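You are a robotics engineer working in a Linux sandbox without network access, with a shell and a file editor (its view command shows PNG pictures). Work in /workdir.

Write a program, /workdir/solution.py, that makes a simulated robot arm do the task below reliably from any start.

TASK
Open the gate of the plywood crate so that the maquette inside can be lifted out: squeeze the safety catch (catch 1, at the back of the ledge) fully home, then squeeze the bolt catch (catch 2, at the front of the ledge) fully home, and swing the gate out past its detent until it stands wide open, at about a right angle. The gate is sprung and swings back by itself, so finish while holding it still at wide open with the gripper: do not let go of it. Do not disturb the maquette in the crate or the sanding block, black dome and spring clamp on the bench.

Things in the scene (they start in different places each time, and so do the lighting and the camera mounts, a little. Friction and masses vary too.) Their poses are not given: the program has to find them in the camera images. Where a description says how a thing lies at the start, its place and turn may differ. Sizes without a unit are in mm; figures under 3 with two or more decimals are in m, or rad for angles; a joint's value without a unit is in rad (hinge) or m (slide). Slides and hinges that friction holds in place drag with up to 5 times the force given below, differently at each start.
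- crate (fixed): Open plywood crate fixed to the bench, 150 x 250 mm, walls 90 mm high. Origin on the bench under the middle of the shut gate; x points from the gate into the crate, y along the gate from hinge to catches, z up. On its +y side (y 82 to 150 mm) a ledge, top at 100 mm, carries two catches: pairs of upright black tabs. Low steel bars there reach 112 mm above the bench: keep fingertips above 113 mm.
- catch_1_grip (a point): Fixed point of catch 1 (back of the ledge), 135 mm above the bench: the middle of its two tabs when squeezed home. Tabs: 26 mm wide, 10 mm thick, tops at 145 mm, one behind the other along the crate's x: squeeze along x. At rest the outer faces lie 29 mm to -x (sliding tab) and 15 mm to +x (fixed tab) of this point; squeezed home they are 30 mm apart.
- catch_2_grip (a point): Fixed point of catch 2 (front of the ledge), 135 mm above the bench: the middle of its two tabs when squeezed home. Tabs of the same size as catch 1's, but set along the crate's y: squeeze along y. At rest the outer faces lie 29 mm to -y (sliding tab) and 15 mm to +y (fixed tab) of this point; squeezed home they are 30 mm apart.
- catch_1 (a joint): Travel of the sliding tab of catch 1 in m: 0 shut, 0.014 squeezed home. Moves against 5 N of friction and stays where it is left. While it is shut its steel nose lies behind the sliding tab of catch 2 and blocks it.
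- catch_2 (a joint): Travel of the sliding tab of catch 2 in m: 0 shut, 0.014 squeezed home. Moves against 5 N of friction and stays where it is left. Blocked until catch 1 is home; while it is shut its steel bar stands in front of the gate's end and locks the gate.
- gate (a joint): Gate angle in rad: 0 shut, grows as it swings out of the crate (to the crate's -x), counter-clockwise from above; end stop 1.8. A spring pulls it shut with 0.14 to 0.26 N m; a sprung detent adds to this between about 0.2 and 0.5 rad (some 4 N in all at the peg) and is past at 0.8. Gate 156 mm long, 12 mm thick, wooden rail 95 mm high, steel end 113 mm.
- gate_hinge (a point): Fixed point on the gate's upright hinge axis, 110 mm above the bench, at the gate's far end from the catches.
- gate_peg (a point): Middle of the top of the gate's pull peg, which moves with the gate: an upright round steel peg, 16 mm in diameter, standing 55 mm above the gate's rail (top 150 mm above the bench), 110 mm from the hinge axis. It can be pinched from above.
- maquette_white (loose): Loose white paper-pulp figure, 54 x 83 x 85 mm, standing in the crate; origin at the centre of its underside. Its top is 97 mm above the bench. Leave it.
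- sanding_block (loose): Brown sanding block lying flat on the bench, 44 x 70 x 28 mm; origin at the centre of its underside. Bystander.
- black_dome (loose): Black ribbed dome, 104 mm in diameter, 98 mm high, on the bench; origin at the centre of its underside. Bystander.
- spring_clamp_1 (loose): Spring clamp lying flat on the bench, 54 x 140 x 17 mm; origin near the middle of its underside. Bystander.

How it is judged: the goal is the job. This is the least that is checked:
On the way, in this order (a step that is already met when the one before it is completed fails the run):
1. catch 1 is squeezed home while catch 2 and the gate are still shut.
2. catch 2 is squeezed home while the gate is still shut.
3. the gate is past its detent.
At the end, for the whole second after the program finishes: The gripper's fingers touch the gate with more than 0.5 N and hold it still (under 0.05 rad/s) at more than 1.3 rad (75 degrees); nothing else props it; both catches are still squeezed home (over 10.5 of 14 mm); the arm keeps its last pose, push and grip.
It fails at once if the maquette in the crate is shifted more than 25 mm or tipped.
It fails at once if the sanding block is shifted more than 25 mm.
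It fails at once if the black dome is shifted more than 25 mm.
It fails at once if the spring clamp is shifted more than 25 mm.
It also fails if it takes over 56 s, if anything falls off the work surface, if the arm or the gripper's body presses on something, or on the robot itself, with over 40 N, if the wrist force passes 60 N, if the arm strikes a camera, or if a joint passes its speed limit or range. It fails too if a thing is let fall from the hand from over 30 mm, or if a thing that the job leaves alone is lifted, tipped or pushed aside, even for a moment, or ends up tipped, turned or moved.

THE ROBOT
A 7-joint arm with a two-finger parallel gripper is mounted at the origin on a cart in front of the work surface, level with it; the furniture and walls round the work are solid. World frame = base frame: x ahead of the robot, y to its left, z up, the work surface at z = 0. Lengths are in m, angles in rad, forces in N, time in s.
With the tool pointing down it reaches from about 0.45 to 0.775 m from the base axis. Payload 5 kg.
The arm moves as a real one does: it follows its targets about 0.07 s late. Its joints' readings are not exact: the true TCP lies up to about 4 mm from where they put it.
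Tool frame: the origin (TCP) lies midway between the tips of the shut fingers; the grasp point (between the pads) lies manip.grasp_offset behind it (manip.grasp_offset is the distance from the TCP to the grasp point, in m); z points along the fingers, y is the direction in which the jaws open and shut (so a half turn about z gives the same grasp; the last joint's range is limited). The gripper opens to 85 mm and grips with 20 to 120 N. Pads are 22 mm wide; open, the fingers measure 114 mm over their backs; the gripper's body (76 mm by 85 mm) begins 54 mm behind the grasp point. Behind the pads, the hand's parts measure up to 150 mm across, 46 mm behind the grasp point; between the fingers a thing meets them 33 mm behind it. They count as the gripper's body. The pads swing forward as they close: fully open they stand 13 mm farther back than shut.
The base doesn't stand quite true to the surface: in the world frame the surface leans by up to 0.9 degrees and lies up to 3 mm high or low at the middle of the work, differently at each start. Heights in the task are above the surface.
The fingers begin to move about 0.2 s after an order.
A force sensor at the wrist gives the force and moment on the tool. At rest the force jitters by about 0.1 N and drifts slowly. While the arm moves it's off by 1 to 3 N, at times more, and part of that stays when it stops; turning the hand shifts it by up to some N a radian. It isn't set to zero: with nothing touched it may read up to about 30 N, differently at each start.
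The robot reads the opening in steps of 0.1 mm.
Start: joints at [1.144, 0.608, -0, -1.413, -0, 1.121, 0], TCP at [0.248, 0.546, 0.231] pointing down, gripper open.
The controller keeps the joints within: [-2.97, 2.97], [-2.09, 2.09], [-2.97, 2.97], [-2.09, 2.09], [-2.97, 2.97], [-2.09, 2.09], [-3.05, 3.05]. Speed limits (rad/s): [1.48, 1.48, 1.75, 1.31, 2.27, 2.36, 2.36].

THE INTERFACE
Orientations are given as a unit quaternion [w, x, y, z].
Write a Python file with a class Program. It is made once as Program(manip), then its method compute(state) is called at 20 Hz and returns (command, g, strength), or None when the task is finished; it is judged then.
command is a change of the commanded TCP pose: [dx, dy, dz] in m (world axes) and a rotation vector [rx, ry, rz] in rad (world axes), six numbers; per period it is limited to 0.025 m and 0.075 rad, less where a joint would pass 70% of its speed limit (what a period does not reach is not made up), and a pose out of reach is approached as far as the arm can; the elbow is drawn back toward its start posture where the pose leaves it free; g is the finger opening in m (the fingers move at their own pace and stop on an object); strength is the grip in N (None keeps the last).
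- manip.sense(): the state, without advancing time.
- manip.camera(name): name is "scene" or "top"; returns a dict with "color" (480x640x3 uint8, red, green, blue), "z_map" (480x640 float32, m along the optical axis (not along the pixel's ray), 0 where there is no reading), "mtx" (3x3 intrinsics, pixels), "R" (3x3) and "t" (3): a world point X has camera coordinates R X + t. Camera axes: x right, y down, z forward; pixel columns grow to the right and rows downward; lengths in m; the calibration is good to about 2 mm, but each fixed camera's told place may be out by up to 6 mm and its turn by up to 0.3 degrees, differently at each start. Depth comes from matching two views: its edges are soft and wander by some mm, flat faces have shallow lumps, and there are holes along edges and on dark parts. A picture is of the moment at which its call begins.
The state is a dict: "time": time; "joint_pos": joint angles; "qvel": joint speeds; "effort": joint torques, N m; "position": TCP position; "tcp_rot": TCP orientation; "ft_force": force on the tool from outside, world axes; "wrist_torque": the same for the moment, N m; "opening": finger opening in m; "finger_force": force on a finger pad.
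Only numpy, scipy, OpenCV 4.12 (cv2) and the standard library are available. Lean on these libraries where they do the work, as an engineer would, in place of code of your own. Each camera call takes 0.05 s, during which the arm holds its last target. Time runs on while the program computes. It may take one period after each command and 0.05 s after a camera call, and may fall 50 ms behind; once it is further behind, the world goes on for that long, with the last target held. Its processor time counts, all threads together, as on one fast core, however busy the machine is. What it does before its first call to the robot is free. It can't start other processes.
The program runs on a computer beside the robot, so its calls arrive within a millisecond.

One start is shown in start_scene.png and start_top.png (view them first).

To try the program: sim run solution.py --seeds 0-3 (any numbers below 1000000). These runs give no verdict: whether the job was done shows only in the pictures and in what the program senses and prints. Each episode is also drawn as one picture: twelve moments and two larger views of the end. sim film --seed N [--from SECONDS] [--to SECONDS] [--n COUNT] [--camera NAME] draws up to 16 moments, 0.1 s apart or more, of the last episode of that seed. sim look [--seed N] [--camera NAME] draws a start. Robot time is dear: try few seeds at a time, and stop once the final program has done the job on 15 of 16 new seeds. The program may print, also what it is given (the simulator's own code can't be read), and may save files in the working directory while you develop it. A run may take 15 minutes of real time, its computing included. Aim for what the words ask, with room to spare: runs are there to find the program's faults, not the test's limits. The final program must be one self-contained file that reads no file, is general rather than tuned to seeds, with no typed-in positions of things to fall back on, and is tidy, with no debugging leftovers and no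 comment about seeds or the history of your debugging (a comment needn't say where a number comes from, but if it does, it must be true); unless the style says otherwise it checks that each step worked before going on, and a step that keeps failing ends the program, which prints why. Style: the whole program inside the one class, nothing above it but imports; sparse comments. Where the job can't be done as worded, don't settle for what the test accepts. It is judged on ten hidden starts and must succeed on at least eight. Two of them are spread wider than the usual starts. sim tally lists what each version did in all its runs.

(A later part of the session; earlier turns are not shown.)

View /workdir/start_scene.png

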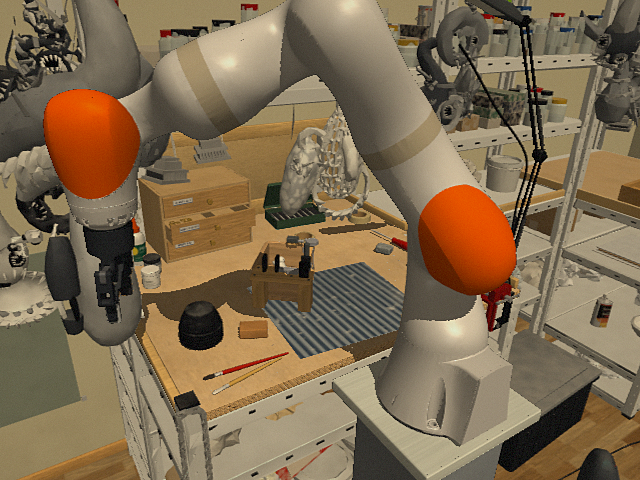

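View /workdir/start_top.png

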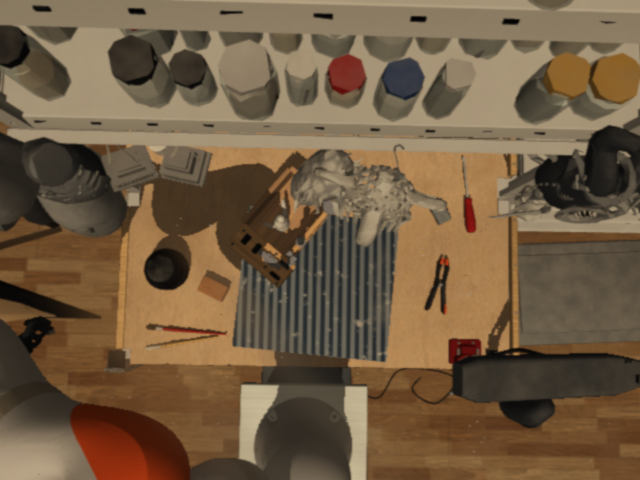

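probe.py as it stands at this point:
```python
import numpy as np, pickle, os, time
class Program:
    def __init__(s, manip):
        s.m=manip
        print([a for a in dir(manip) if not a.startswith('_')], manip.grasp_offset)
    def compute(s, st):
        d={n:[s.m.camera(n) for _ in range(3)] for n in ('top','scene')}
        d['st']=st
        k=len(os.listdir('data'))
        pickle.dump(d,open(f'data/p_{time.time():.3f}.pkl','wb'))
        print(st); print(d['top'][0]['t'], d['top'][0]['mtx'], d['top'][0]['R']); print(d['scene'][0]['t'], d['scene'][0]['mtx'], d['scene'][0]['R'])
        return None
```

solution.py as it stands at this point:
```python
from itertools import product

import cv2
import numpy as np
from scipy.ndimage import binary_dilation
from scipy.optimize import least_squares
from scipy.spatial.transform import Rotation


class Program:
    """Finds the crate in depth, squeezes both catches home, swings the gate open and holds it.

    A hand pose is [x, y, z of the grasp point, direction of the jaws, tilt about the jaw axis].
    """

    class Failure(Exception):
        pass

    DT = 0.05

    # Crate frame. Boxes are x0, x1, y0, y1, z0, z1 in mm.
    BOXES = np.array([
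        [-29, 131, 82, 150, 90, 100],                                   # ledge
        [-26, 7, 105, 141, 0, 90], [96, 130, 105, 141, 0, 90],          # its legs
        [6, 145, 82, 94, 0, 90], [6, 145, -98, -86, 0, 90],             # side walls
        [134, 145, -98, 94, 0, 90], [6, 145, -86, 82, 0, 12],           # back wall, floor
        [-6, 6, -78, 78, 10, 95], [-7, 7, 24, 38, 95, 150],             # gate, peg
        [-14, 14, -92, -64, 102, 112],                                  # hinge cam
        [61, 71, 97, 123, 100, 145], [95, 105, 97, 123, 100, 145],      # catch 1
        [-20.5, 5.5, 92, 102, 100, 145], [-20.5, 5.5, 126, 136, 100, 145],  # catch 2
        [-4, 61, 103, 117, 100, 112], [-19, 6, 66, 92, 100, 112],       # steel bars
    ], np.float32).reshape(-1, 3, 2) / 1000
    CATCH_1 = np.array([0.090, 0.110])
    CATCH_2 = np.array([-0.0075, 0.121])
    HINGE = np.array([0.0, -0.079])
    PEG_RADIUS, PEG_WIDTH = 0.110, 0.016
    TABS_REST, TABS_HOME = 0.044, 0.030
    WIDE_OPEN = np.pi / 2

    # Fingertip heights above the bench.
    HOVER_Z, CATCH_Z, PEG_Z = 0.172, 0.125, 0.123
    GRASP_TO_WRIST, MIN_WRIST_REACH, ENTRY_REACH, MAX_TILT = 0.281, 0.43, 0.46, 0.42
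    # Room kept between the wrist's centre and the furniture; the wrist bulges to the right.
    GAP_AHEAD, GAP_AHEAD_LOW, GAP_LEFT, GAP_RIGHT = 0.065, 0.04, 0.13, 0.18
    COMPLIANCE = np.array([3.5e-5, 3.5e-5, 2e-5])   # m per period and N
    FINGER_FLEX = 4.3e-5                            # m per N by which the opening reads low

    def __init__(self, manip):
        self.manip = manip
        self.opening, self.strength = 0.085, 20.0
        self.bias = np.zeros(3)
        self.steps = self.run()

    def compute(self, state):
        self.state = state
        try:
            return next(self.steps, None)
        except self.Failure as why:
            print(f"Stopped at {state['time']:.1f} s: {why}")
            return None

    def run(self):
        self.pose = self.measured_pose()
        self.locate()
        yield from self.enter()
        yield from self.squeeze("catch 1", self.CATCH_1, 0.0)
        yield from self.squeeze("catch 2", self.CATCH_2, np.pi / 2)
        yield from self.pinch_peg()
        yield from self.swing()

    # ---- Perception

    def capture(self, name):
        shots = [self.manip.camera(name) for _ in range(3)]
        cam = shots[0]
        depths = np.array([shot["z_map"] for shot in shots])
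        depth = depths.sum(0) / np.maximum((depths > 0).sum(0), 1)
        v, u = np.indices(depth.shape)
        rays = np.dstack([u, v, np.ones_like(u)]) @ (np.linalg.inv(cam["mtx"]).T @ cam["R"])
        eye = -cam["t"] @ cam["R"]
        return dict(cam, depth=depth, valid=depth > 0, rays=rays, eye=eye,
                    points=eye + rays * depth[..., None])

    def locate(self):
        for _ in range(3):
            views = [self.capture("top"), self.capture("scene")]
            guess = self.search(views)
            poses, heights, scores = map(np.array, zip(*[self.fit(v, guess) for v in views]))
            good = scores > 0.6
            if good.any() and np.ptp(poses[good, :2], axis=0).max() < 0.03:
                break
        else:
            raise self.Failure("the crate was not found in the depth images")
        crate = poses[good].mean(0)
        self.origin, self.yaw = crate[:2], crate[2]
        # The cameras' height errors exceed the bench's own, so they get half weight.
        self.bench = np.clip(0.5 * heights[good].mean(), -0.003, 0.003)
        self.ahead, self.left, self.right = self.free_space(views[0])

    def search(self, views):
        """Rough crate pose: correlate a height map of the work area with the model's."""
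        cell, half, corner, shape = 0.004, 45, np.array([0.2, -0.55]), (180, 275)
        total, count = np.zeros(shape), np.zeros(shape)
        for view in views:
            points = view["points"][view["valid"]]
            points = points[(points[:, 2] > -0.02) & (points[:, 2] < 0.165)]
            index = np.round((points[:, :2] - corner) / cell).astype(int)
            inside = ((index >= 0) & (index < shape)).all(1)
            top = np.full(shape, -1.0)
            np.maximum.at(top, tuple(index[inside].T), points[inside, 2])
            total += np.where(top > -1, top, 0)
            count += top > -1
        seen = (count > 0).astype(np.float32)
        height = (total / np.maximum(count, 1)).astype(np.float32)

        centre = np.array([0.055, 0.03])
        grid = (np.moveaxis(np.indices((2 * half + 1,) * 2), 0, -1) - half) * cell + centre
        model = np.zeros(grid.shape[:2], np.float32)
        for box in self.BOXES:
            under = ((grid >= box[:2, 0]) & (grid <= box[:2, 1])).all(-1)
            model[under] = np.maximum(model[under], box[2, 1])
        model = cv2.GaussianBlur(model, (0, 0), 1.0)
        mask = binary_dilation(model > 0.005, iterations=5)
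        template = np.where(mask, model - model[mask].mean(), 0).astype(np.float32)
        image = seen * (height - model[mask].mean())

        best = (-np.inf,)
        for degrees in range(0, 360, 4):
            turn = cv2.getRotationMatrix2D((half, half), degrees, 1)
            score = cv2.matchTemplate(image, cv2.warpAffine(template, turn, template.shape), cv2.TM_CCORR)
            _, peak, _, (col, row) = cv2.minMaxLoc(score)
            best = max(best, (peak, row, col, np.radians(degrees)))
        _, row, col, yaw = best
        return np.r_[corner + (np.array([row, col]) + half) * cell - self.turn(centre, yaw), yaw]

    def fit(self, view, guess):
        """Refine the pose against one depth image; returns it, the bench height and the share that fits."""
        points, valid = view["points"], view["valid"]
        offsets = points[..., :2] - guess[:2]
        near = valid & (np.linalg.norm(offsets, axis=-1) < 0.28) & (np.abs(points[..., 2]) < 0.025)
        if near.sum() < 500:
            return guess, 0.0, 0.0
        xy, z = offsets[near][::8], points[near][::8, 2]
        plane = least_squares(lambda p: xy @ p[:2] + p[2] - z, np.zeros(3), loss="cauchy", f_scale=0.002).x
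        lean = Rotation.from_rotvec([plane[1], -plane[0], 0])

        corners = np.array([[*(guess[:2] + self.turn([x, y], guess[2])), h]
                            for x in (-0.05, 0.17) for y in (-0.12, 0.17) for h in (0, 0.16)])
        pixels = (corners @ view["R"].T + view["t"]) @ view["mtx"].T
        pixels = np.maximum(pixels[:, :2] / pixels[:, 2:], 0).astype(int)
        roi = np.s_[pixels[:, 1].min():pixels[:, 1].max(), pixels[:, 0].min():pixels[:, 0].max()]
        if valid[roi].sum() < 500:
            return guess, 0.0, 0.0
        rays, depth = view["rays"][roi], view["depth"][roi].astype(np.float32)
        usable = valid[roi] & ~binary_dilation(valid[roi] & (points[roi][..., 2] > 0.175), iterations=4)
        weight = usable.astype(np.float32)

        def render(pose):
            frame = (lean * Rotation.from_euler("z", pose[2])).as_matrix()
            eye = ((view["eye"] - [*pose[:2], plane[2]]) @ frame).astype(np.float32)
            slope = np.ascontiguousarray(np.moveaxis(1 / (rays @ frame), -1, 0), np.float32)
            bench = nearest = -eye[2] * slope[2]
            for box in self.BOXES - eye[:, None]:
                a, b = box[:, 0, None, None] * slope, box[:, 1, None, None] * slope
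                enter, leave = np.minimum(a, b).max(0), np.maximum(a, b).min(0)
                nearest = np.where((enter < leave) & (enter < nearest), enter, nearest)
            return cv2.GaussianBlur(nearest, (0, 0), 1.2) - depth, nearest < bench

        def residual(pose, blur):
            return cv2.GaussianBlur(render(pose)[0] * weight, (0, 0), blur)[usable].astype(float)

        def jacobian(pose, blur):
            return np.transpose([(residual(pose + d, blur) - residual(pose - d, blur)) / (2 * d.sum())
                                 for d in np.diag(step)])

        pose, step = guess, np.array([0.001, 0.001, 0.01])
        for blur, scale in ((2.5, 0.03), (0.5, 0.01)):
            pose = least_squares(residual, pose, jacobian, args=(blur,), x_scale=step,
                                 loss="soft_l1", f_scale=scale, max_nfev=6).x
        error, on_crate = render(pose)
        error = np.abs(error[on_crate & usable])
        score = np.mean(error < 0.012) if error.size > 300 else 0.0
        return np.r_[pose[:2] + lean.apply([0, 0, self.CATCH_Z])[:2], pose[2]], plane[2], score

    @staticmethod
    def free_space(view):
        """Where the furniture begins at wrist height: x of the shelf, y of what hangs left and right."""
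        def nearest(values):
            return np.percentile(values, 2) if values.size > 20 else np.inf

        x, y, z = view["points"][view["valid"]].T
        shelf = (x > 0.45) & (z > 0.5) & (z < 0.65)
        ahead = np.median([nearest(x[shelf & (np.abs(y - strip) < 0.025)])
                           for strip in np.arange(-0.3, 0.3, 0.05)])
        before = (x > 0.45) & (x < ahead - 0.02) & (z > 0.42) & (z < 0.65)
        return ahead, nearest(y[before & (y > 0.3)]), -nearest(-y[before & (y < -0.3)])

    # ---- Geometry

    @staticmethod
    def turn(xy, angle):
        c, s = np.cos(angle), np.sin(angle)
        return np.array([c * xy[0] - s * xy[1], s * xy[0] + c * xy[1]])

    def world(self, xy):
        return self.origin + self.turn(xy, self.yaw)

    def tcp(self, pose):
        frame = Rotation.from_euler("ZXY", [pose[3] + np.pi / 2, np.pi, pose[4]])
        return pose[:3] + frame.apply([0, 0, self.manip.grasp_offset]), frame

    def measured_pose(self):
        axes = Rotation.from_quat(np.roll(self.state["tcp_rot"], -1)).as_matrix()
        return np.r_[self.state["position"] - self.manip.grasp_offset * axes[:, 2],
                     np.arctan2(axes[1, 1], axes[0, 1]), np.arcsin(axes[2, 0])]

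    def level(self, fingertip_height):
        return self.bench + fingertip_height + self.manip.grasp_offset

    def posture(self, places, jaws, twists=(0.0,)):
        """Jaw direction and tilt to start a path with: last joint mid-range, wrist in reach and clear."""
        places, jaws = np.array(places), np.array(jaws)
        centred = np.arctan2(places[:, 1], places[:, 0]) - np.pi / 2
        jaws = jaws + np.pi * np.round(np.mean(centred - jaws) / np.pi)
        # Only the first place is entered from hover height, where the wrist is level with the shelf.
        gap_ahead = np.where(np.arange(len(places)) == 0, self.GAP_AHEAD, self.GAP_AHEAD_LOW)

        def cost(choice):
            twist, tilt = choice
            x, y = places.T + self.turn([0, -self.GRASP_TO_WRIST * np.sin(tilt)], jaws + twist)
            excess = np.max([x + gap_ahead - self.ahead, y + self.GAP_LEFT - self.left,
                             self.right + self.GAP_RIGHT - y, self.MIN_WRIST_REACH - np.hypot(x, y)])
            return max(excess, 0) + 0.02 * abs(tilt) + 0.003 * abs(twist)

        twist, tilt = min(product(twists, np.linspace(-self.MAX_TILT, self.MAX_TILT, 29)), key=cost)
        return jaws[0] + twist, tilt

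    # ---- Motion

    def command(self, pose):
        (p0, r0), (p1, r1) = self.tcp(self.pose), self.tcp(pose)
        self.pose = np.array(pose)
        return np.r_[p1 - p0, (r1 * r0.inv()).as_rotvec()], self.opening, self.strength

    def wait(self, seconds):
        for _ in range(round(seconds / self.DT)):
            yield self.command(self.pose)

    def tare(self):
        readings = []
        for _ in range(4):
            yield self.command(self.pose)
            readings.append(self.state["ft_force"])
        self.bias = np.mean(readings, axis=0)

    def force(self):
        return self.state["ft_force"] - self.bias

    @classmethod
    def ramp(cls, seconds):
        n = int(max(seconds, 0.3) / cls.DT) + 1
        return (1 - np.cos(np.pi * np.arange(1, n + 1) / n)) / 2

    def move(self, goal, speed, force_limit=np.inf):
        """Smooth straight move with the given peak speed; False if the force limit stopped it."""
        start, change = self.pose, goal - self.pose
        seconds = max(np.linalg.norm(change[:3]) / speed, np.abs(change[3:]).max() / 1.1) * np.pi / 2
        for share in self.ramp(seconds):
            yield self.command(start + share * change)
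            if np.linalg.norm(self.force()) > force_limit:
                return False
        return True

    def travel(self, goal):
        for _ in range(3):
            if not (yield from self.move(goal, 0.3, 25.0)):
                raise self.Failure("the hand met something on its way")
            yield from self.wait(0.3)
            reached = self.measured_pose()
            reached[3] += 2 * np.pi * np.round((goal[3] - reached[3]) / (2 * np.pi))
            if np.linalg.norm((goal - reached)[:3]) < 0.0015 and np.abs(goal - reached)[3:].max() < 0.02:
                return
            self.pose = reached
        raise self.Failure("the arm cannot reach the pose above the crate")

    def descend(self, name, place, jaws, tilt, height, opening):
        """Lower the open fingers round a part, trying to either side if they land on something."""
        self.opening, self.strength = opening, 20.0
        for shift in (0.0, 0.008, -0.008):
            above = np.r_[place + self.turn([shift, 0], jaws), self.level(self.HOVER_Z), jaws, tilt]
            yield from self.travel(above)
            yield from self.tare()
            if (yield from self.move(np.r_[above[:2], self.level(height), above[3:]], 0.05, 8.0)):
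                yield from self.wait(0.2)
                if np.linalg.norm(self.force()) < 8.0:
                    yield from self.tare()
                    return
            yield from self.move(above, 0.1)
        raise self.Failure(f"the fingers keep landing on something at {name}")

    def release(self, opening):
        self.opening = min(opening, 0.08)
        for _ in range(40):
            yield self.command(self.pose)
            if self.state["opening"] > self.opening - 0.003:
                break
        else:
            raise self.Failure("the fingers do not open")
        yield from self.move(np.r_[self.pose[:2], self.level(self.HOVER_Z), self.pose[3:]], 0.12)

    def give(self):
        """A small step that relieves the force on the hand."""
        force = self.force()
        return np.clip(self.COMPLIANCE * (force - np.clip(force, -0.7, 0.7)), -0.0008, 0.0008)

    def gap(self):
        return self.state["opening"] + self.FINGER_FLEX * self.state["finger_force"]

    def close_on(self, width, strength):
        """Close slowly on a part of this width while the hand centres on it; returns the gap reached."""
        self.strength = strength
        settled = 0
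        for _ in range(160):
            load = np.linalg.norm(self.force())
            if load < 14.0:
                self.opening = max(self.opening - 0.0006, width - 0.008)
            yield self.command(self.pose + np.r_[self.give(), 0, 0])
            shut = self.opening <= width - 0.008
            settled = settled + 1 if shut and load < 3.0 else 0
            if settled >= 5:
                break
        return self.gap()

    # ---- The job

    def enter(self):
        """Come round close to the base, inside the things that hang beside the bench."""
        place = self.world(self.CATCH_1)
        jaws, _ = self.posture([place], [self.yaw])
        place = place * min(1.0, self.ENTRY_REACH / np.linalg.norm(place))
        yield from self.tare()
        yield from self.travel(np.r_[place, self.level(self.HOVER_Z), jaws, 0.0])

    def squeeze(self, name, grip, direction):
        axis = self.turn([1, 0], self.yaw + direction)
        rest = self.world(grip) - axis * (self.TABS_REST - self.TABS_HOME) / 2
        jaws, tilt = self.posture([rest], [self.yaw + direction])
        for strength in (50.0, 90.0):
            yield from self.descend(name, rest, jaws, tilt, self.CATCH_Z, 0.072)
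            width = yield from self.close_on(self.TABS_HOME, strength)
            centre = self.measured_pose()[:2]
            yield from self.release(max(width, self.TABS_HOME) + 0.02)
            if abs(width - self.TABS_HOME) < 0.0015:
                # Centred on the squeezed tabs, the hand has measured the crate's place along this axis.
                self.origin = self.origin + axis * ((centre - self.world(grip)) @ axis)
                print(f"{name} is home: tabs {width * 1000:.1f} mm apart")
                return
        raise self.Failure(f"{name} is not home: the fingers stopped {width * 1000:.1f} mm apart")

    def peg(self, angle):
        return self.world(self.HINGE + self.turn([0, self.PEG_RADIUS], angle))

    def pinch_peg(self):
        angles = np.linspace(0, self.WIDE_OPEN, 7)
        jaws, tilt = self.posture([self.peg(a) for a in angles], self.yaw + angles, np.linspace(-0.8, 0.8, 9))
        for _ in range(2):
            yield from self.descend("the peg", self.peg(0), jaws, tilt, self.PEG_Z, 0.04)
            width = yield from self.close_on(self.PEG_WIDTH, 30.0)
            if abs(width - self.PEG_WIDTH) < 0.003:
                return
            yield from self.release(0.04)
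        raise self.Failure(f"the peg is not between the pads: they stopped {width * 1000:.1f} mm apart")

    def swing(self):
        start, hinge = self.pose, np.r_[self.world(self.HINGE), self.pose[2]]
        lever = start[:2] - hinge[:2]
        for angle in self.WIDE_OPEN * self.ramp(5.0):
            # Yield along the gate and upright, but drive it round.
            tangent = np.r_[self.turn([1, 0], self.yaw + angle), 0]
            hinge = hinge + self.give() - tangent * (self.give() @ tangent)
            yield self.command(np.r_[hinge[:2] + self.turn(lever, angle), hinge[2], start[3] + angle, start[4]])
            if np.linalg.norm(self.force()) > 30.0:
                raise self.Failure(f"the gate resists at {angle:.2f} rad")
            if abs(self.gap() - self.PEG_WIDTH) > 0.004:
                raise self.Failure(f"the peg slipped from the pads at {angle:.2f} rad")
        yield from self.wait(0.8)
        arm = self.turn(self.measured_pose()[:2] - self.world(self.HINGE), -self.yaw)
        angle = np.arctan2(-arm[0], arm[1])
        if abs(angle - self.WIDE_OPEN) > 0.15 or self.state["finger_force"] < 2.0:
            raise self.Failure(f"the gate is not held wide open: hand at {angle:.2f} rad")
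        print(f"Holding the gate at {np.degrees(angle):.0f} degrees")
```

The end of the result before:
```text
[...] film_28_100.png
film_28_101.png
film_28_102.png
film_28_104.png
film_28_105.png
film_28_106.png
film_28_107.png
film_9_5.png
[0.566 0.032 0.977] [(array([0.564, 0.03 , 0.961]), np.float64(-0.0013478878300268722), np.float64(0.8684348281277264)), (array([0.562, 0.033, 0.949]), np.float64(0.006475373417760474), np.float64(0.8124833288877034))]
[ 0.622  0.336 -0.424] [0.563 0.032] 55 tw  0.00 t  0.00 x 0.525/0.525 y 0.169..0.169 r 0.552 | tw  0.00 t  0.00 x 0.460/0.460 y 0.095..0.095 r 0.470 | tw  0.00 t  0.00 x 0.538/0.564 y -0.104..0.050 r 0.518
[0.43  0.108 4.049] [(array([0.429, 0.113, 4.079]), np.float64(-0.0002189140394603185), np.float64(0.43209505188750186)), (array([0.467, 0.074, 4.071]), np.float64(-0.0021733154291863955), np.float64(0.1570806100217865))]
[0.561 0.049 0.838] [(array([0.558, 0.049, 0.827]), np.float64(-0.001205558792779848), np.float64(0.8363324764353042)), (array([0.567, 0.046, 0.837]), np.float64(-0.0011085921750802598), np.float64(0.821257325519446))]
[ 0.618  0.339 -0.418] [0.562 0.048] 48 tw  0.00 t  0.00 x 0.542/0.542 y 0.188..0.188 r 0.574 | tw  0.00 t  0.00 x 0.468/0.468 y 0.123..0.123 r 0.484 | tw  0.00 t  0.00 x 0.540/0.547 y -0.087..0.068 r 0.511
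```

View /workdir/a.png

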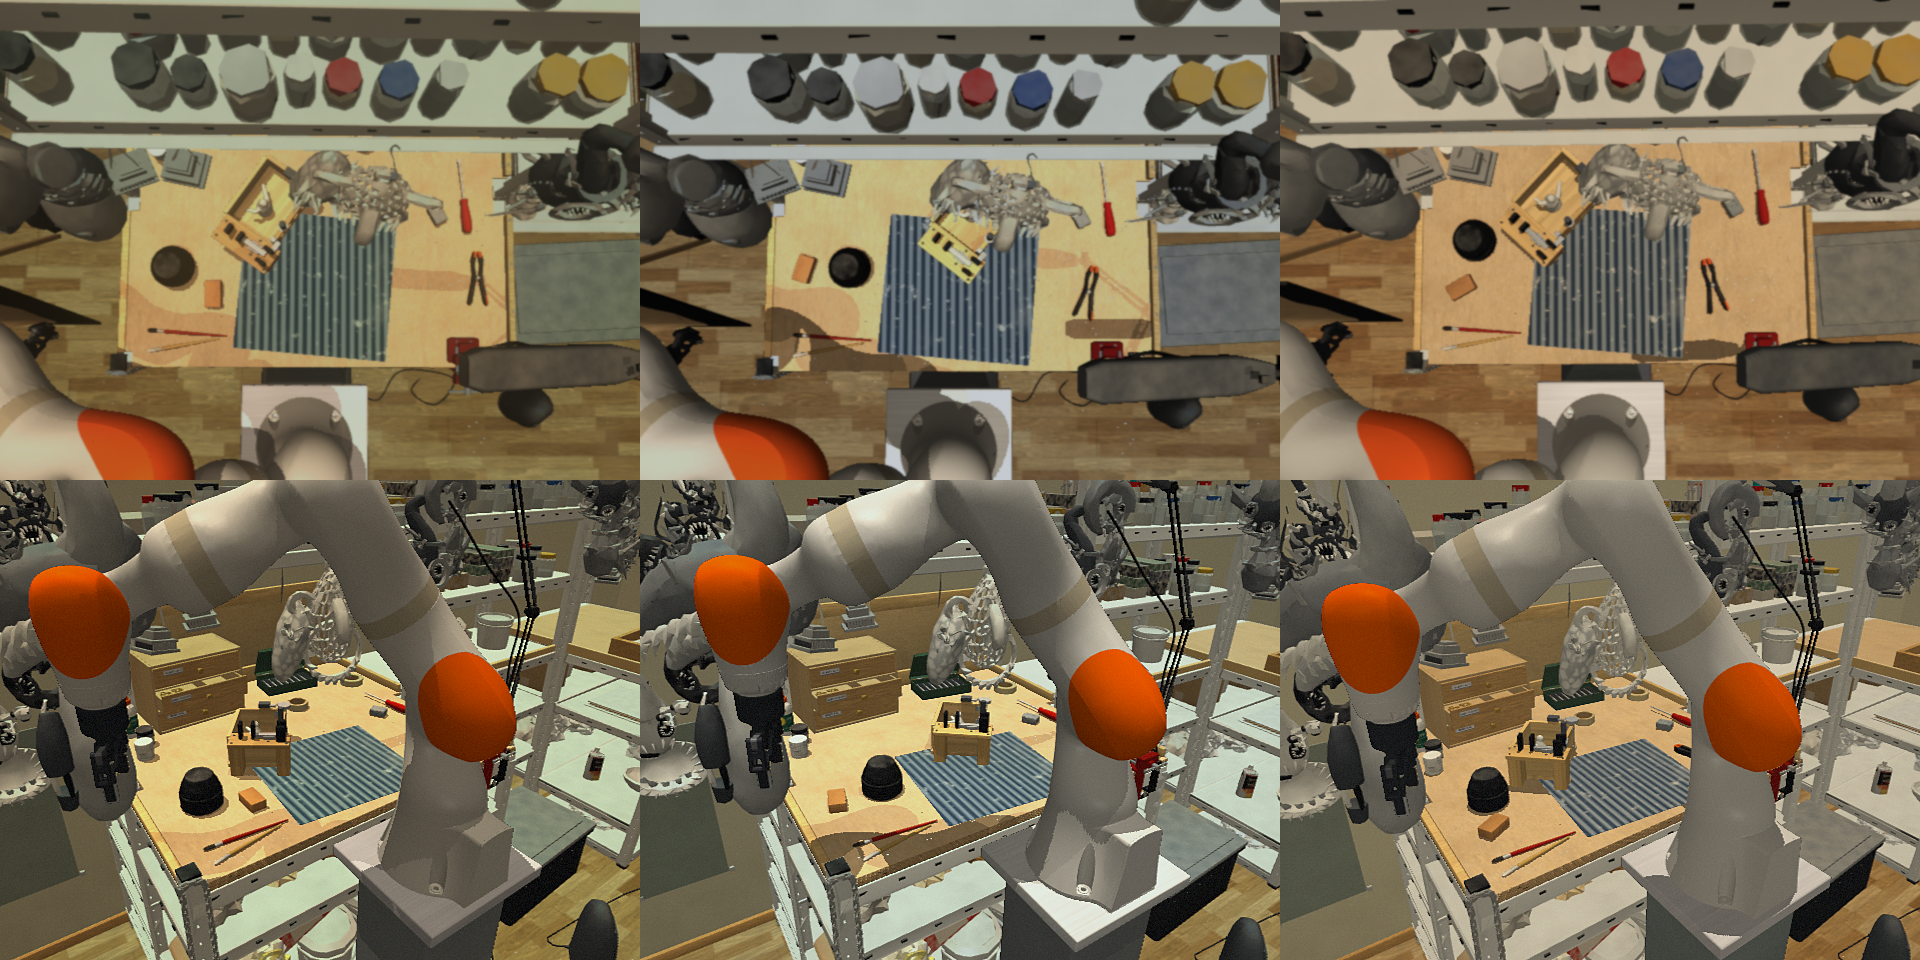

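```bash
cd /workdir; sim run probe.py --seeds 200-229 >/dev/null; cat > off2.py <<'E'
import pickle,glob,time,numpy as np,sys
np.set_printoptions(precision=3,suppress=True,linewidth=200)
from solution import Program
class M:
    grasp_offset=.0187
    def __init__(s,d):s.d=d;s.i=0
    def camera(s,n):s.i+=1;return s.d[n][s.i%3]
for i,f in enumerate(sorted(glob.glob('data/p_*'))):
    d=pickle.load(open(f,'rb'));p=Program(M(d));V=[p.capture('top'),p.capture('scene')];g=p.search(V);F=[p.fit(v,g) for v in V]
    p.origin=F[0][0][:2];p.yaw=F[0][0][2]
    print(i,p.origin,round(np.degrees(p.yaw)),np.array([x[2] for x in F]),F[1][0]-F[0][0],'c1',p.world(p.CATCH_1),'c2',p.world(p.CATCH_2),'end',p.peg(1.57))
E
OMP_NUM_THREADS=1 python3 off2.py
```

```text
0 [ 0.545 -0.004] 67 [0.875 0.838] [ 0.007 -0.007  0.009] c1 [0.48  0.122] c2 [0.431 0.037] end [ 0.574 -0.137]
1 [ 0.599 -0.07 ] 41 [0.902 0.821] [-0.008 -0.007  0.007] c1 [0.595 0.072] c2 [0.514 0.017] end [ 0.567 -0.201]
2 [ 0.572 -0.008] 61 [0.846 0.836] [-0.003  0.008 -0.013] c1 [0.518 0.124] c2 [0.462 0.043] end [ 0.589 -0.142]
3 [ 0.616 -0.075] 48 [0.889 0.809] [-0.007  0.003 -0.004] c1 [0.595 0.066] c2 [0.521 0.   ] end [ 0.602 -0.21 ]
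4 [ 0.585 -0.06 ] 50 [0.91  0.817] [0.006 0.    0.004] c1 [0.557 0.08 ] c2 [0.487 0.012] end [ 0.575 -0.195]
5 [0.528 0.058] 55 [0.839 0.871] [ 0.004 -0.001 -0.006] c1 [0.489 0.194] c2 [0.425 0.12 ] end [ 0.531 -0.078]
6 [ 0.598 -0.082] 40 [0.9   0.759] [0.006 0.005 0.025] c1 [0.595 0.06 ] c2 [0.514 0.005] end [ 0.565 -0.213]
7 [ 0.556 -0.12 ] 35 [0.892 0.789] [-0.006 -0.002  0.002] c1 [0.566 0.022] c2 [ 0.48  -0.026] end [ 0.512 -0.248]
8 [0.564 0.03 ] 55 [0.868 0.812] [-0.002  0.003 -0.013] c1 [0.526 0.167] c2 [0.461 0.093] end [ 0.566 -0.105]
9 [0.429 0.113] 234 [0.432 0.157] [ 0.038 -0.039 -0.008] c1 [ 0.465 -0.025] c2 [0.531 0.047] end [0.431 0.248]
10 [0.558 0.049] 47 [0.836 0.821] [ 0.009 -0.003  0.01 ] c1 [0.538 0.19 ] c2 [0.464 0.125] end [ 0.542 -0.085]
11 [0.452 0.121] 235 [0.488 0.114] [ 0.021 -0.009  0.003] c1 [ 0.49  -0.016] c2 [0.555 0.057] end [0.451 0.256]
12 [ 0.538 -0.025] 63 [0.872 0.839] [-0.    -0.005  0.011] c1 [0.481 0.105] c2 [0.427 0.024] end [ 0.559 -0.159]
13 [ 0.586 -0.082] 40 [0.905 0.772] [ 0.004 -0.01   0.008] c1 [0.583 0.061] c2 [0.502 0.006] end [ 0.554 -0.213]
14 [ 0.601 -0.031] 53 [0.898 0.788] [ 0.001  0.005 -0.005] c1 [0.567 0.107] c2 [0.5   0.036] end [ 0.599 -0.166]
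15 [0.462 0.143] 217 [0.45 0.08] [ 0.034 -0.053  0.079] c1 [0.456 0.001] c2 [0.541 0.051] end [0.503 0.272]
16 [ 0.525 -0.057] 55 [0.868 0.787] [ 0.004 -0.001  0.002] c1 [0.488 0.08 ] c2 [0.422 0.007] end [ 0.526 -0.192]
17 [0.602 0.023] 55 [0.871 0.843] [-0.007 -0.002 -0.005] c1 [0.563 0.159] c2 [0.498 0.085] end [ 0.604 -0.113]
18 [ 0.566 -0.098] 49 [0.905 0.829] [ 0.003 -0.012 -0.005] c1 [0.541 0.042] c2 [ 0.469 -0.025] end [ 0.554 -0.233]
19 [ 0.575 -0.111] 45 [0.896 0.811] [-0.    -0.005  0.011] c1 [0.561 0.031] c2 [ 0.484 -0.031] end [ 0.554 -0.245]
20 [ 0.568 -0.06 ] 40 [0.888 0.792] [-0.002  0.008  0.01 ] c1 [0.565 0.082] c2 [0.484 0.027] end [ 0.536 -0.191]
21 [0.526 0.029] 66 [0.845 0.859] [-0.003  0.002  0.001] c1 [0.463 0.156] c2 [0.413 0.072] end [ 0.553 -0.104]
22 [ 0.571 -0.041] 50 [0.892 0.806] [-0.001  0.012  0.003] c1 [0.544 0.099] c2 [0.473 0.031] end [ 0.561 -0.176]
23 [0.523 0.15 ] 234 [0.428 0.106] [ 0.038 -0.032  0.047] c1 [0.558 0.013] c2 [0.625 0.085] end [0.524 0.286]
24 [0.511 0.078] 64 [0.853 0.829] [ 0.004 -0.007 -0.007] c1 [0.451 0.207] c2 [0.399 0.124] end [ 0.533 -0.055]
25 [0.451 0.126] 240 [0.425 0.113] [ 0.03  -0.008  0.015] c1 [ 0.503 -0.006] c2 [0.56  0.073] end [0.437 0.261]
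26 [ 0.534 -0.099] 57 [0.83  0.823] [ 0.002 -0.007 -0.018] c1 [0.492 0.036] c2 [ 0.429 -0.039] end [ 0.54  -0.235]
27 [ 0.579 -0.022] 51 [0.861 0.835] [ 0.    -0.009 -0.003] c1 [0.55  0.117] c2 [0.48  0.048] end [ 0.572 -0.157]
28 [ 0.599 -0.055] 48 [0.884 0.811] [-0.002 -0.001 -0.002] c1 [0.577 0.085] c2 [0.504 0.02 ] end [ 0.585 -0.19 ]
29 [0.613 0.004] 56 [0.849 0.817] [0.009 0.007 0.022] c1 [0.571 0.14 ] c2 [0.508 0.065] end [ 0.618 -0.131]
30 [ 0.536 -0.043] 64 [0.871 0.844] [ 0.004 -0.005  0.004] c1 [0.476 0.085] c2 [0.424 0.002] end [ 0.56  -0.177]
31 [0.463 0.142] 249 [0.471 0.17 ] [ 0.043  0.003 -0.202] c1 [0.532 0.018] c2 [0.578 0.105] end [0.429 0.273]
32 [ 0.532 -0.08 ] 50 [0.875 0.826] [ 0.012 -0.008  0.005] c1 [0.506 0.06 ] c2 [ 0.434 -0.008] end [ 0.522 -0.215]
33 [0.557 0.018] 74 [0.845 0.827] [-0.     0.001 -0.02 ] c1 [0.476 0.135] c2 [0.439 0.044] end [ 0.602 -0.11 ]
34 [0.532 0.023] 62 [0.852 0.817] [-0.001 -0.014  0.005] c1 [0.478 0.155] c2 [0.422 0.074] end [ 0.55  -0.111]
35 [ 0.556 -0.038] 52 [0.847 0.769] [-0.003  0.004  0.002] c1 [0.525 0.101] c2 [0.456 0.03 ] end [ 0.551 -0.173]
36 [ 0.535 -0.014] 47 [0.807 0.824] [-0.005 -0.006 -0.002] c1 [0.516 0.127] c2 [0.442 0.064] end [ 0.517 -0.148]
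37 [ 0.576 -0.075] 48 [0.931 0.795] [-0.01  -0.001  0.009] c1 [0.555 0.066] c2 [0.481 0.001] end [ 0.56  -0.209]
38 [ 0.615 -0.081] 43 [0.925 0.773] [ 0.009 -0.001  0.005] c1 [0.606 0.061] c2 [0.527 0.003] end [ 0.588 -0.213]
39 [ 0.605 -0.042] 43 [0.915 0.793] [ 0.008 -0.003  0.01 ] c1 [0.595 0.1  ] c2 [0.516 0.041] end [ 0.578 -0.175]
40 [0.566 0.066] 60 [0.839 0.835] [ 0.011 -0.009 -0.002] c1 [0.515 0.199] c2 [0.457 0.119] end [ 0.58  -0.069]
```

```bash
cd /workdir; python3 - <<'E'
s=open('solution.py').read()
a=s.index("    def locate(");b=s.index("    def fit(")
s=s[:a]+'''    def locate(self):
        for _ in range(2):
            views = [self.capture("top"), self.capture("scene")]
            for guess in self.search(views):
                poses, heights, scores = map(np.array, zip(*[self.fit(v, guess) for v in views]))
                good = scores > 0.65
                if good.any() and np.ptp(poses[good, :2], axis=0).max() < 0.03:
                    crate = poses[good].mean(0)
                    self.origin, self.yaw = crate[:2], crate[2]
                    # The cameras' height errors exceed the bench's own, so they get half weight.
                    self.bench = np.clip(0.5 * heights[good].mean(), -0.003, 0.003)
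                    self.survey(views[0])
                    return
        raise self.Failure("the crate was not found in the depth images")

    def search(self, views):
        """Rough crate poses, best first, from matching a height map of the work area with the model's."""
        cell, half, corner, shape = 0.004, 45, np.array([0.2, -0.55]), (180, 275)
        height = np.full(shape, -1.0)
        for view in views:
            solid = view["valid"] & ~binary_dilation(view["points"][..., 2] > 0.165, iterations=2)
            points = view["points"][solid & (view["points"][..., 2] > -0.02)]
            index = np.round((points[:, :2] - corner) / cell).astype(int)
            inside = ((index >= 0) & (index < shape)).all(1)
            layer = np.full(shape, -1.0)
            np.maximum.at(layer, tuple(index[inside].T), points[inside, 2])
            height = np.where(height > -1, height, layer)

        centre = np.array([0.055, 0.03])
        grid = (np.moveaxis(np.indices((2 * half + 1,) * 2), 0, -1) - half) * cell + centre
        model = np.zeros(grid.shape[:2])
        for box in self.BOXES:
            under = ((grid >= box[:2, 0]) & (grid <= box[:2, 1])).all(-1)
            model[under] = np.maximum(model[under], box[2, 1])
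        model = cv2.GaussianBlur(model, (0, 0), 0.7)

        # The score is the fall in squared error against a bare bench, over the cells that were seen.
        seen = height > -1
        image = np.dstack([seen * height, seen]).astype(np.float32)
        template = np.dstack([2 * model, -model ** 2]).astype(np.float32)
        peaks = []
        for degrees in range(0, 360, 4):
            turned = cv2.warpAffine(template, cv2.getRotationMatrix2D((half, half), degrees, 1), model.shape)
            _, peak, _, (col, row) = cv2.minMaxLoc(cv2.matchTemplate(image, turned, cv2.TM_CCORR))
            yaw = np.radians(degrees)
            peaks.append([peak, *(corner + (np.array([row, col]) + half) * cell - self.turn(centre, yaw)), yaw])
        peaks = np.array(peaks)
        peaks = peaks[peaks[:, 0] == maximum_filter1d(peaks[:, 0], 9, mode="wrap")]
        return peaks[np.argsort(-peaks[:, 0])[:4], 1:]

'''+s[b:]
a=s.index("    @staticmethod\n    def free_space");b=s.index("    # ---- Geometry")
s=s[:a]+'''    def survey(self, view):
        """Find what stands at wrist height: the shelf's front edge and boxes round the hanging models."""
        x, y, z = view["points"][view["valid"]].T
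        high = (x > 0.45) & (z > 0.5) & (z < 0.65)
        strips = [x[high & (np.abs(y - middle) < 0.025)] for middle in np.arange(-0.3, 0.3, 0.05)]
        self.shelf = np.median([np.percentile(s, 2) if s.size > 20 else np.inf for s in strips])

        cell, corner = 0.005, np.array([0.45, -0.55])
        hanging = ((z > 0.33) & (z < 0.48)) | ((z > 0.33) & (z < 0.56) & (x < self.shelf - 0.02))
        count = np.histogram2d(x[hanging], y[hanging], [corner[0] + cell * np.arange(38),
                                                        corner[1] + cell * np.arange(221)])[0]
        groups, _ = label(count >= 3, np.ones((3, 3)))
        boxes = [corner + cell * np.array([[rows.start, cols.start], [rows.stop, cols.stop]])
                 for n, (rows, cols) in enumerate(find_objects(groups), 1) if (groups == n).sum() > 15]
        # The large model over the gate cannot be avoided, and it offers no resistance.
        boxes.sort(key=lambda box: self.distance(self.world(self.HINGE), box))
        self.hanging = boxes[1:]

'''+s[b:]
s=s.replace("    def world(self, xy):",'''    @staticmethod
    def distance(xy, box):
        return np.linalg.norm(xy - np.clip(xy, box[0], box[1]), axis=-1)

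    def world(self, xy):''')
a=s.index("        gap_ahead = np");b=s.index("        twist, tilt = min(")
s=s[:a]+'''        shelf_gap = np.where(np.arange(len(places)) == 0, self.SHELF_GAP, self.SHELF_GAP_LOW)

        def cost(choice):
            twist, tilt = choice
            wrist = places + self.turn([0, -self.GRASP_TO_WRIST * np.sin(tilt)], jaws + twist).T
            excess = [wrist[:, 0] + shelf_gap - self.shelf, self.MIN_WRIST_REACH - np.linalg.norm(wrist, axis=1)]
            excess += [(self.LEFT_GAP if box[0, 1] > 0 else self.RIGHT_GAP) - self.distance(wrist, box)
                       for box in self.hanging]
            return max(np.max(excess), 0) + 0.02 * abs(tilt) + 0.003 * abs(twist)

'''+s[b:]
s=s.replace("""    # Room kept between the wrist's centre and the furniture; the wrist bulges to the right.
    GAP_AHEAD, GAP_AHEAD_LOW, GAP_LEFT, GAP_RIGHT = 0.065, 0.04, 0.13, 0.18
""","""    # Room kept round the wrist's centre; the model on the right has thin spikes that depth misses.
    SHELF_GAP, SHELF_GAP_LOW, LEFT_GAP, RIGHT_GAP = 0.065, 0.04, 0.095, 0.17
""")
s=s.replace("import binary_dilation","import binary_dilation, find_objects, label, maximum_filter1d")
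s=s.replace("self.posture([rest], [self.yaw + direction])","self.posture([self.world(grip)], [self.yaw + direction])")
s=s.replace("self.move(goal, 0.3, 25.0)","self.move(goal, 0.27, 25.0)")
open('solution.py','w').write(s)
E
cat > off2.py <<'E'
import pickle,glob,time,numpy as np,sys
np.set_printoptions(precision=3,suppress=True,linewidth=200)
from solution import Program
class M:
    grasp_offset=.0187
    def __init__(s,d):s.d=d;s.i=0
    def camera(s,n):s.i+=1;return s.d[n][s.i%3]
def rep(p):
    a=np.linspace(0,1.57,7);out=[]
    for pl,j,tw in (([p.world(p.CATCH_1)],[p.yaw],(0,)),([p.world(p.CATCH_2)],[p.yaw+np.pi/2],(0,)),([p.peg(x) for x in a],p.yaw+a,np.linspace(-.8,.8,9))):
        J,t=p.posture(pl,j,tw);W=np.array(pl).T+p.turn([0,-.281*np.sin(t)],J+np.array(j)-j[0]);x,y=W
        out.append(f'tw {(J-j[0]+1.57)%np.pi-1.57:5.2f} t {t:5.2f} x {x.max():.3f} y {y.min():.3f} d {min(p.distance(W.T,b).min() for b in p.hanging):.3f}')
    return ' | '.join(out)
for i,f in enumerate(sorted(glob.glob('data/p_*'))):
    d=pickle.load(open(f,'rb'));p=Program(M(d));V=[p.capture('top'),p.capture('scene')];G=p.search(V);F=[p.fit(v,G[0]) for v in V]
    p.locate()
    print(i,p.origin,round(np.degrees(p.yaw)),np.degrees(G[:,2]).round(),np.array([x[2] for x in F]),rep(p))
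    print('      ',[(b*1e3).round().astype(int).ravel().tolist() for b in p.hanging])
E
OMP_NUM_THREADS=1 python3 off2.py
```

```text
0 [ 0.549 -0.007] 67 [ 68. 244.] [0.875 0.843] tw  0.00 t  0.00 x 0.483 y 0.119 d 0.121 | tw  0.00 t  0.00 x 0.435 y 0.033 d 0.214 | tw  0.00 t  0.00 x 0.578 y -0.140 d 0.195
       [[580, 190, 635, 285], [525, 300, 635, 445], [520, -550, 635, -380]]
1 [ 0.595 -0.073] 41 [ 40. 220. 324. 116.] [0.903 0.822] tw  0.00 t  0.12 x 0.569 y 0.094 d 0.086 | tw  0.00 t  0.00 x 0.510 y 0.013 d 0.181 | tw  0.00 t  0.09 x 0.558 y -0.221 d 0.179
       [[520, -550, 635, -400], [580, 180, 635, 275], [530, 290, 635, 435]]
2 [ 0.57  -0.004] 61 [ 60. 244.] [0.846 0.836] tw  0.00 t  0.18 x 0.473 y 0.152 d 0.099 | tw  0.00 t  0.00 x 0.461 y 0.048 d 0.168 | tw -0.20 t  0.09 x 0.570 y -0.158 d 0.155
       [[570, 175, 635, 265], [515, 290, 635, 440], [515, -550, 630, -405]]
3 [ 0.613 -0.074] 48 [ 48. 196. 228. 340.] [0.889 0.809] tw  0.00 t  0.15 x 0.560 y 0.095 d 0.087 | tw  0.00 t  0.00 x 0.518 y 0.002 d 0.189 | tw  0.20 t  0.12 x 0.581 y -0.237 d 0.163
       [[520, -550, 635, -400], [580, 180, 635, 270], [525, 290, 635, 440]]
4 [ 0.588 -0.06 ] 51 [ 52. 232. 192. 336.] [0.91  0.817] tw  0.00 t  0.03 x 0.553 y 0.085 d 0.092 | tw  0.00 t  0.00 x 0.489 y 0.012 d 0.185 | tw  0.00 t  0.06 x 0.568 y -0.208 d 0.197
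       [[575, 175, 635, 270], [515, -550, 635, -405], [525, 285, 635, 430]]
5 [0.53  0.057] 55 [ 56. 236. 204. 340.] [0.839 0.871] tw  0.00 t  0.03 x 0.484 y 0.198 d 0.096 | tw  0.00 t  0.00 x 0.427 y 0.120 d 0.167 | tw  0.00 t  0.00 x 0.533 y -0.078 d 0.133
       [[580, 185, 635, 275], [525, 295, 635, 455], [515, -550, 635, -395]]
6 [ 0.6  -0.08] 41 [ 44. 228. 316. 116.] [0.898 0.759] tw  0.00 t  0.15 x 0.568 y 0.094 d 0.087 | tw  0.00 t  0.00 x 0.515 y 0.007 d 0.185 | tw  0.00 t  0.12 x 0.558 y -0.233 d 0.172
       [[525, -550, 635, -405], [580, 180, 635, 280], [530, 295, 635, 435]]
7 [ 0.554 -0.121] 35 [ 36. 212. 112.] [0.893 0.79 ] tw  0.00 t  0.09 x 0.549 y 0.041 d 0.136 | tw  0.00 t  0.00 x 0.478 y -0.027 d 0.224 | tw -0.80 t  0.27 x 0.549 y -0.236 d 0.173
       [[515, -550, 635, -390], [575, 175, 635, 270], [520, 290, 635, 435]]
8 [0.563 0.032] 55 [ 56. 220.] [0.868 0.812] tw  0.00 t  0.18 x 0.484 y 0.198 d 0.096 | tw  0.00 t  0.00 x 0.460 y 0.095 d 0.144 | tw  0.00 t  0.00 x 0.564 y -0.104 d 0.132
       [[580, 175, 635, 265], [525, 285, 635, 440], [520, -550, 635, -410]]
9 [ 0.551 -0.116] 52 [ 48. 236. 336.] [0.889 0.837] tw  0.00 t  0.00 x 0.519 y 0.022 d 0.177 | tw  0.00 t  0.00 x 0.451 y -0.048 d 0.269 | tw  0.20 t -0.12 x 0.561 y -0.222 d 0.163
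       [[510, -550, 635, -385], [575, 190, 635, 285], [520, 305, 635, 465]]
10 [0.562 0.048] 48 [ 48. 220. 152. 292.] [0.836 0.821] tw  0.00 t  0.18 x 0.505 y 0.222 d 0.070 | tw  0.00 t  0.00 x 0.468 y 0.123 d 0.121 | tw  0.00 t  0.00 x 0.547 y -0.087 d 0.117
       [[575, 180, 635, 270], [525, 290, 635, 435], [515, -550, 635, -385]]
11 [ 0.58  -0.094] 55 [ 56. 232.] [0.893 0.796] tw  0.00 t  0.00 x 0.543 y 0.043 d 0.142 | tw  0.00 t  0.00 x 0.477 y -0.030 d 0.234 | tw  0.00 t  0.00 x 0.581 y -0.229 d 0.181
       [[520, -550, 635, -410], [580, 180, 635, 275], [530, 290, 635, 445]]
12 [ 0.538 -0.027] 63 [ 64. 244.] [0.872 0.839] tw  0.00 t  0.00 x 0.480 y 0.103 d 0.122 | tw  0.00 t -0.03 x 0.431 y 0.028 d 0.210 | tw  0.00 t  0.00 x 0.559 y -0.161 d 0.204
       [[575, 180, 635, 275], [515, -550, 635, -400], [520, 290, 635, 445]]
13 [ 0.588 -0.086] 41 [ 40. 224.] [0.905 0.772] tw  0.00 t  0.18 x 0.551 y 0.094 d 0.104 | tw  0.00 t  0.00 x 0.503 y 0.000 d 0.207 | tw  0.20 t  0.03 x 0.561 y -0.225 d 0.160
       [[515, -550, 635, -385], [575, 195, 635, 285], [520, 305, 635, 455]]
14 [ 0.602 -0.028] 53 [ 52. 240.] [0.898 0.788] tw  0.00 t  0.42 x 0.476 y 0.179 d 0.094 | tw  0.00 t  0.00 x 0.500 y 0.038 d 0.158 | tw  0.00 t  0.18 x 0.569 y -0.204 d 0.163
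       [[570, 180, 635, 270], [510, -550, 630, -405], [515, 290, 635, 435]]
15 [ 0.514 -0.104] 37 [ 36. 212.] [0.862 0.823] tw  0.00 t  0.00 x 0.520 y 0.038 d 0.149 | tw  0.00 t  0.00 x 0.435 y -0.012 d 0.236 | tw  0.00 t  0.00 x 0.496 y -0.233 d 0.178
       [[520, -550, 635, -405], [580, 175, 635, 270], [530, 290, 635, 435]]
16 [ 0.527 -0.057] 55 [ 56. 240.] [0.868 0.787] tw  0.00 t  0.00 x 0.489 y 0.080 d 0.132 | tw  0.00 t -0.06 x 0.434 y 0.020 d 0.213 | tw  0.00 t  0.00 x 0.528 y -0.193 d 0.202
       [[575, 180, 635, 275], [515, -550, 635, -395], [520, 290, 635, 445]]
17 [0.599 0.022] 55 [ 56. 224. 260. 136.] [0.871 0.83 ] tw  0.00 t  0.36 x 0.478 y 0.214 d 0.091 | tw  0.00 t  0.00 x 0.495 y 0.084 d 0.122 | tw -0.20 t  0.15 x 0.571 y -0.143 d 0.114
       [[570, 180, 635, 275], [520, 295, 635, 460], [510, -550, 635, -405]]
18 [ 0.567 -0.104] 49 [ 48. 228. 336.] [0.903 0.827] tw  0.00 t  0.00 x 0.543 y 0.036 d 0.148 | tw  0.00 t  0.00 x 0.471 y -0.031 d 0.235 | tw  0.00 t -0.06 x 0.566 y -0.226 d 0.169
       [[520, -550, 635, -395], [575, 180, 635, 275], [525, 295, 635, 440]]
19 [ 0.575 -0.113] 46 [ 44. 232. 332.] [0.896 0.811] tw  0.00 t  0.03 x 0.554 y 0.034 d 0.148 | tw  0.00 t  0.00 x 0.484 y -0.034 d 0.235 | tw  0.20 t -0.03 x 0.560 y -0.240 d 0.165
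       [[520, -550, 635, -405], [580, 180, 635, 270], [525, 290, 635, 440]]
20 [ 0.567 -0.056] 40 [ 40. 224.] [0.887 0.794] tw  0.00 t  0.00 x 0.564 y 0.086 d 0.091 | tw  0.00 t  0.00 x 0.483 y 0.031 d 0.174 | tw  0.00 t  0.00 x 0.547 y -0.188 d 0.210
       [[520, -550, 635, -405], [580, 175, 635, 275], [530, 290, 635, 445]]
21 [0.525 0.03 ] 66 [ 68. 232. 176.] [0.845 0.857] tw  0.00 t  0.00 x 0.461 y 0.157 d 0.116 | tw  0.00 t -0.09 x 0.422 y 0.096 d 0.175 | tw  0.00 t  0.00 x 0.552 y -0.103 d 0.158
       [[575, 180, 635, 270], [525, 290, 635, 435], [520, -550, 635, -405]]
22 [ 0.57  -0.035] 50 [ 52. 232.] [0.893 0.806] tw  0.00 t  0.30 x 0.479 y 0.157 d 0.097 | tw  0.00 t  0.00 x 0.472 y 0.036 d 0.172 | tw  0.00 t  0.00 x 0.561 y -0.170 d 0.193
       [[575, 175, 635, 270], [520, -550, 635, -390], [525, 285, 635, 445]]
23 [ 0.642 -0.069] 54 [ 56. 244. 204. 316.] [0.868 0.691] tw  0.00 t  0.21 x 0.558 y 0.102 d 0.085 | tw  0.00 t  0.00 x 0.539 y -0.005 d 0.193 | tw -0.20 t  0.18 x 0.605 y -0.239 d 0.141
       [[515, -550, 635, -380], [575, 185, 635, 275], [520, 295, 635, 450]]
24 [0.512 0.075] 64 [ 64. 244. 140. 172.] [0.852 0.832] tw  0.00 t  0.00 x 0.453 y 0.204 d 0.110 | tw  0.00 t -0.06 x 0.407 y 0.137 d 0.170 | tw  0.00 t  0.00 x 0.534 y -0.059 d 0.129
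       [[570, 185, 635, 275], [515, 295, 635, 460], [515, -550, 635, -400]]
25 [ 0.602 -0.077] 60 [ 60. 240. 344.] [0.849 0.803] tw  0.00 t  0.03 x 0.544 y 0.060 d 0.118 | tw  0.00 t  0.00 x 0.493 y -0.023 d 0.213 | tw -0.60 t  0.18 x 0.571 y -0.233 d 0.167
       [[510, -550, 630, -400], [570, 175, 635, 265], [520, 285, 635, 440]]
26 [ 0.536 -0.103] 56 [ 56. 236.] [0.83  0.823] tw  0.00 t  0.00 x 0.495 y 0.033 d 0.178 | tw  0.00 t  0.00 x 0.431 y -0.041 d 0.275 | tw  0.00 t -0.09 x 0.554 y -0.217 d 0.173
       [[520, -550, 635, -390], [580, 190, 635, 280], [530, 295, 635, 455]]
27 [ 0.58  -0.027] 51 [ 52. 232. 336.] [0.861 0.835] tw  0.00 t  0.30 x 0.485 y 0.164 d 0.098 | tw  0.00 t  0.00 x 0.480 y 0.043 d 0.177 | tw  0.00 t  0.00 x 0.572 y -0.162 d 0.199
       [[580, 190, 635, 285], [520, -545, 635, -370], [525, 300, 635, 450]]
28 [ 0.598 -0.056] 48 [ 48. 208. 236. 124.] [0.882 0.805] tw  0.00 t  0.09 x 0.558 y 0.102 d 0.096 | tw  0.00 t  0.00 x 0.503 y 0.020 d 0.191 | tw  0.00 t  0.09 x 0.567 y -0.209 d 0.176
       [[520, -550, 635, -385], [580, 195, 635, 290], [525, 305, 635, 465]]
29 [0.617 0.008] 57 [ 56. 236. 140. 340.] [0.851 0.813] tw  0.00 t  0.39 x 0.484 y 0.201 d 0.096 | tw  0.00 t  0.00 x 0.511 y 0.067 d 0.136 | tw -0.20 t  0.24 x 0.577 y -0.175 d 0.119
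       [[580, 185, 635, 280], [525, 295, 635, 455], [520, -550, 635, -400]]
30 [ 0.538 -0.046] 64 [ 64. 244.] [0.871 0.844] tw  0.00 t  0.00 x 0.478 y 0.083 d 0.138 | tw  0.00 t -0.03 x 0.429 y 0.007 d 0.226 | tw  0.00 t  0.00 x 0.562 y -0.179 d 0.222
       [[575, 180, 635, 265], [520, -550, 635, -405], [520, 290, 635, 440]]
31 [ 0.641 -0.038] 69 [ 68. 248. 148. 328.] [0.885 0.768] tw  0.00 t  0.06 x 0.555 y 0.091 d 0.096 | tw  0.00 t  0.00 x 0.525 y -0.002 d 0.193 | tw -0.60 t  0.42 x 0.580 y -0.234 d 0.121
       [[575, 185, 635, 275], [520, -550, 635, -400], [520, 295, 635, 450]]
32 [ 0.538 -0.084] 50 [ 48. 236. 332.] [0.875 0.826] tw  0.00 t  0.00 x 0.511 y 0.056 d 0.149 | tw  0.00 t  0.00 x 0.440 y -0.012 d 0.243 | tw  0.00 t  0.00 x 0.528 y -0.219 d 0.171
       [[515, -550, 630, -390], [575, 190, 635, 285], [525, 300, 635, 465]]
33 [0.557 0.018] 73 [ 72. 252.] [0.845 0.827] tw  0.00 t  0.00 x 0.477 y 0.136 d 0.114 | tw  0.00 t  0.00 x 0.439 y 0.046 d 0.198 | tw -0.20 t  0.15 x 0.581 y -0.147 d 0.165
       [[580, 185, 635, 275], [525, 295, 635, 435], [525, -550, 635, -400]]
34 [0.531 0.016] 62 [ 64. 240. 196.] [0.852 0.823] tw  0.00 t  0.00 x 0.477 y 0.147 d 0.107 | tw  0.00 t -0.03 x 0.425 y 0.074 d 0.189 | tw  0.00 t  0.00 x 0.549 y -0.118 d 0.174
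       [[575, 190, 635, 280], [520, 300, 635, 440], [515, -550, 635, -395]]
35 [ 0.555 -0.036] 52 [ 52. 224.] [0.846 0.768] tw  0.00 t  0.00 x 0.523 y 0.102 d 0.097 | tw  0.00 t  0.00 x 0.455 y 0.032 d 0.194 | tw  0.00 t  0.00 x 0.549 y -0.171 d 0.207
       [[575, 185, 635, 285], [520, -550, 635, -395], [525, 295, 635, 455]]
36 [ 0.532 -0.017] 47 [ 48. 232. 144.] [0.807 0.824] tw  0.00 t  0.06 x 0.502 y 0.136 d 0.095 | tw  0.00 t  0.00 x 0.439 y 0.061 d 0.191 | tw  0.00 t  0.00 x 0.514 y -0.151 d 0.198
       [[580, 190, 635, 285], [520, -550, 635, -390], [530, 300, 635, 465]]
37 [ 0.572 -0.076] 48 [ 48. 228.] [0.933 0.773] tw  0.00 t  0.00 x 0.551 y 0.064 d 0.127 | tw  0.00 t  0.00 x 0.477 y -0.000 d 0.217 | tw  0.00 t  0.00 x 0.556 y -0.211 d 0.194
       [[535, -550, 635, -405], [590, 185, 635, 270], [535, 290, 635, 445]]
38 [ 0.619 -0.081] 43 [ 44. 228. 324. 124.] [0.925 0.773] tw  0.00 t  0.21 x 0.570 y 0.103 d 0.072 | tw  0.00 t  0.00 x 0.531 y 0.002 d 0.177 | tw  0.40 t  0.15 x 0.576 y -0.252 d 0.158
       [[510, -550, 630, -410], [570, 175, 635, 270], [520, 285, 635, 435]]
39 [ 0.609 -0.044] 43 [ 44. 220. 324.] [0.915 0.793] tw  0.00 t  0.06 x 0.587 y 0.110 d 0.065 | tw  0.00 t  0.00 x 0.520 y 0.039 d 0.147 | tw  0.00 t  0.18 x 0.553 y -0.211 d 0.161
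       [[575, 175, 635, 275], [515, -550, 635, -385], [520, 290, 635, 450]]
40 [0.571 0.062] 60 [ 60. 240. 208. 156.] [0.839 0.835] tw  0.00 t  0.30 x 0.449 y 0.236 d 0.097 | tw  0.00 t  0.00 x 0.463 y 0.115 d 0.136 | tw  0.00 t  0.03 x 0.581 y -0.080 d 0.112
       [[580, 185, 635, 285], [525, 295, 635, 455], [520, -550, 635, -395]]
```

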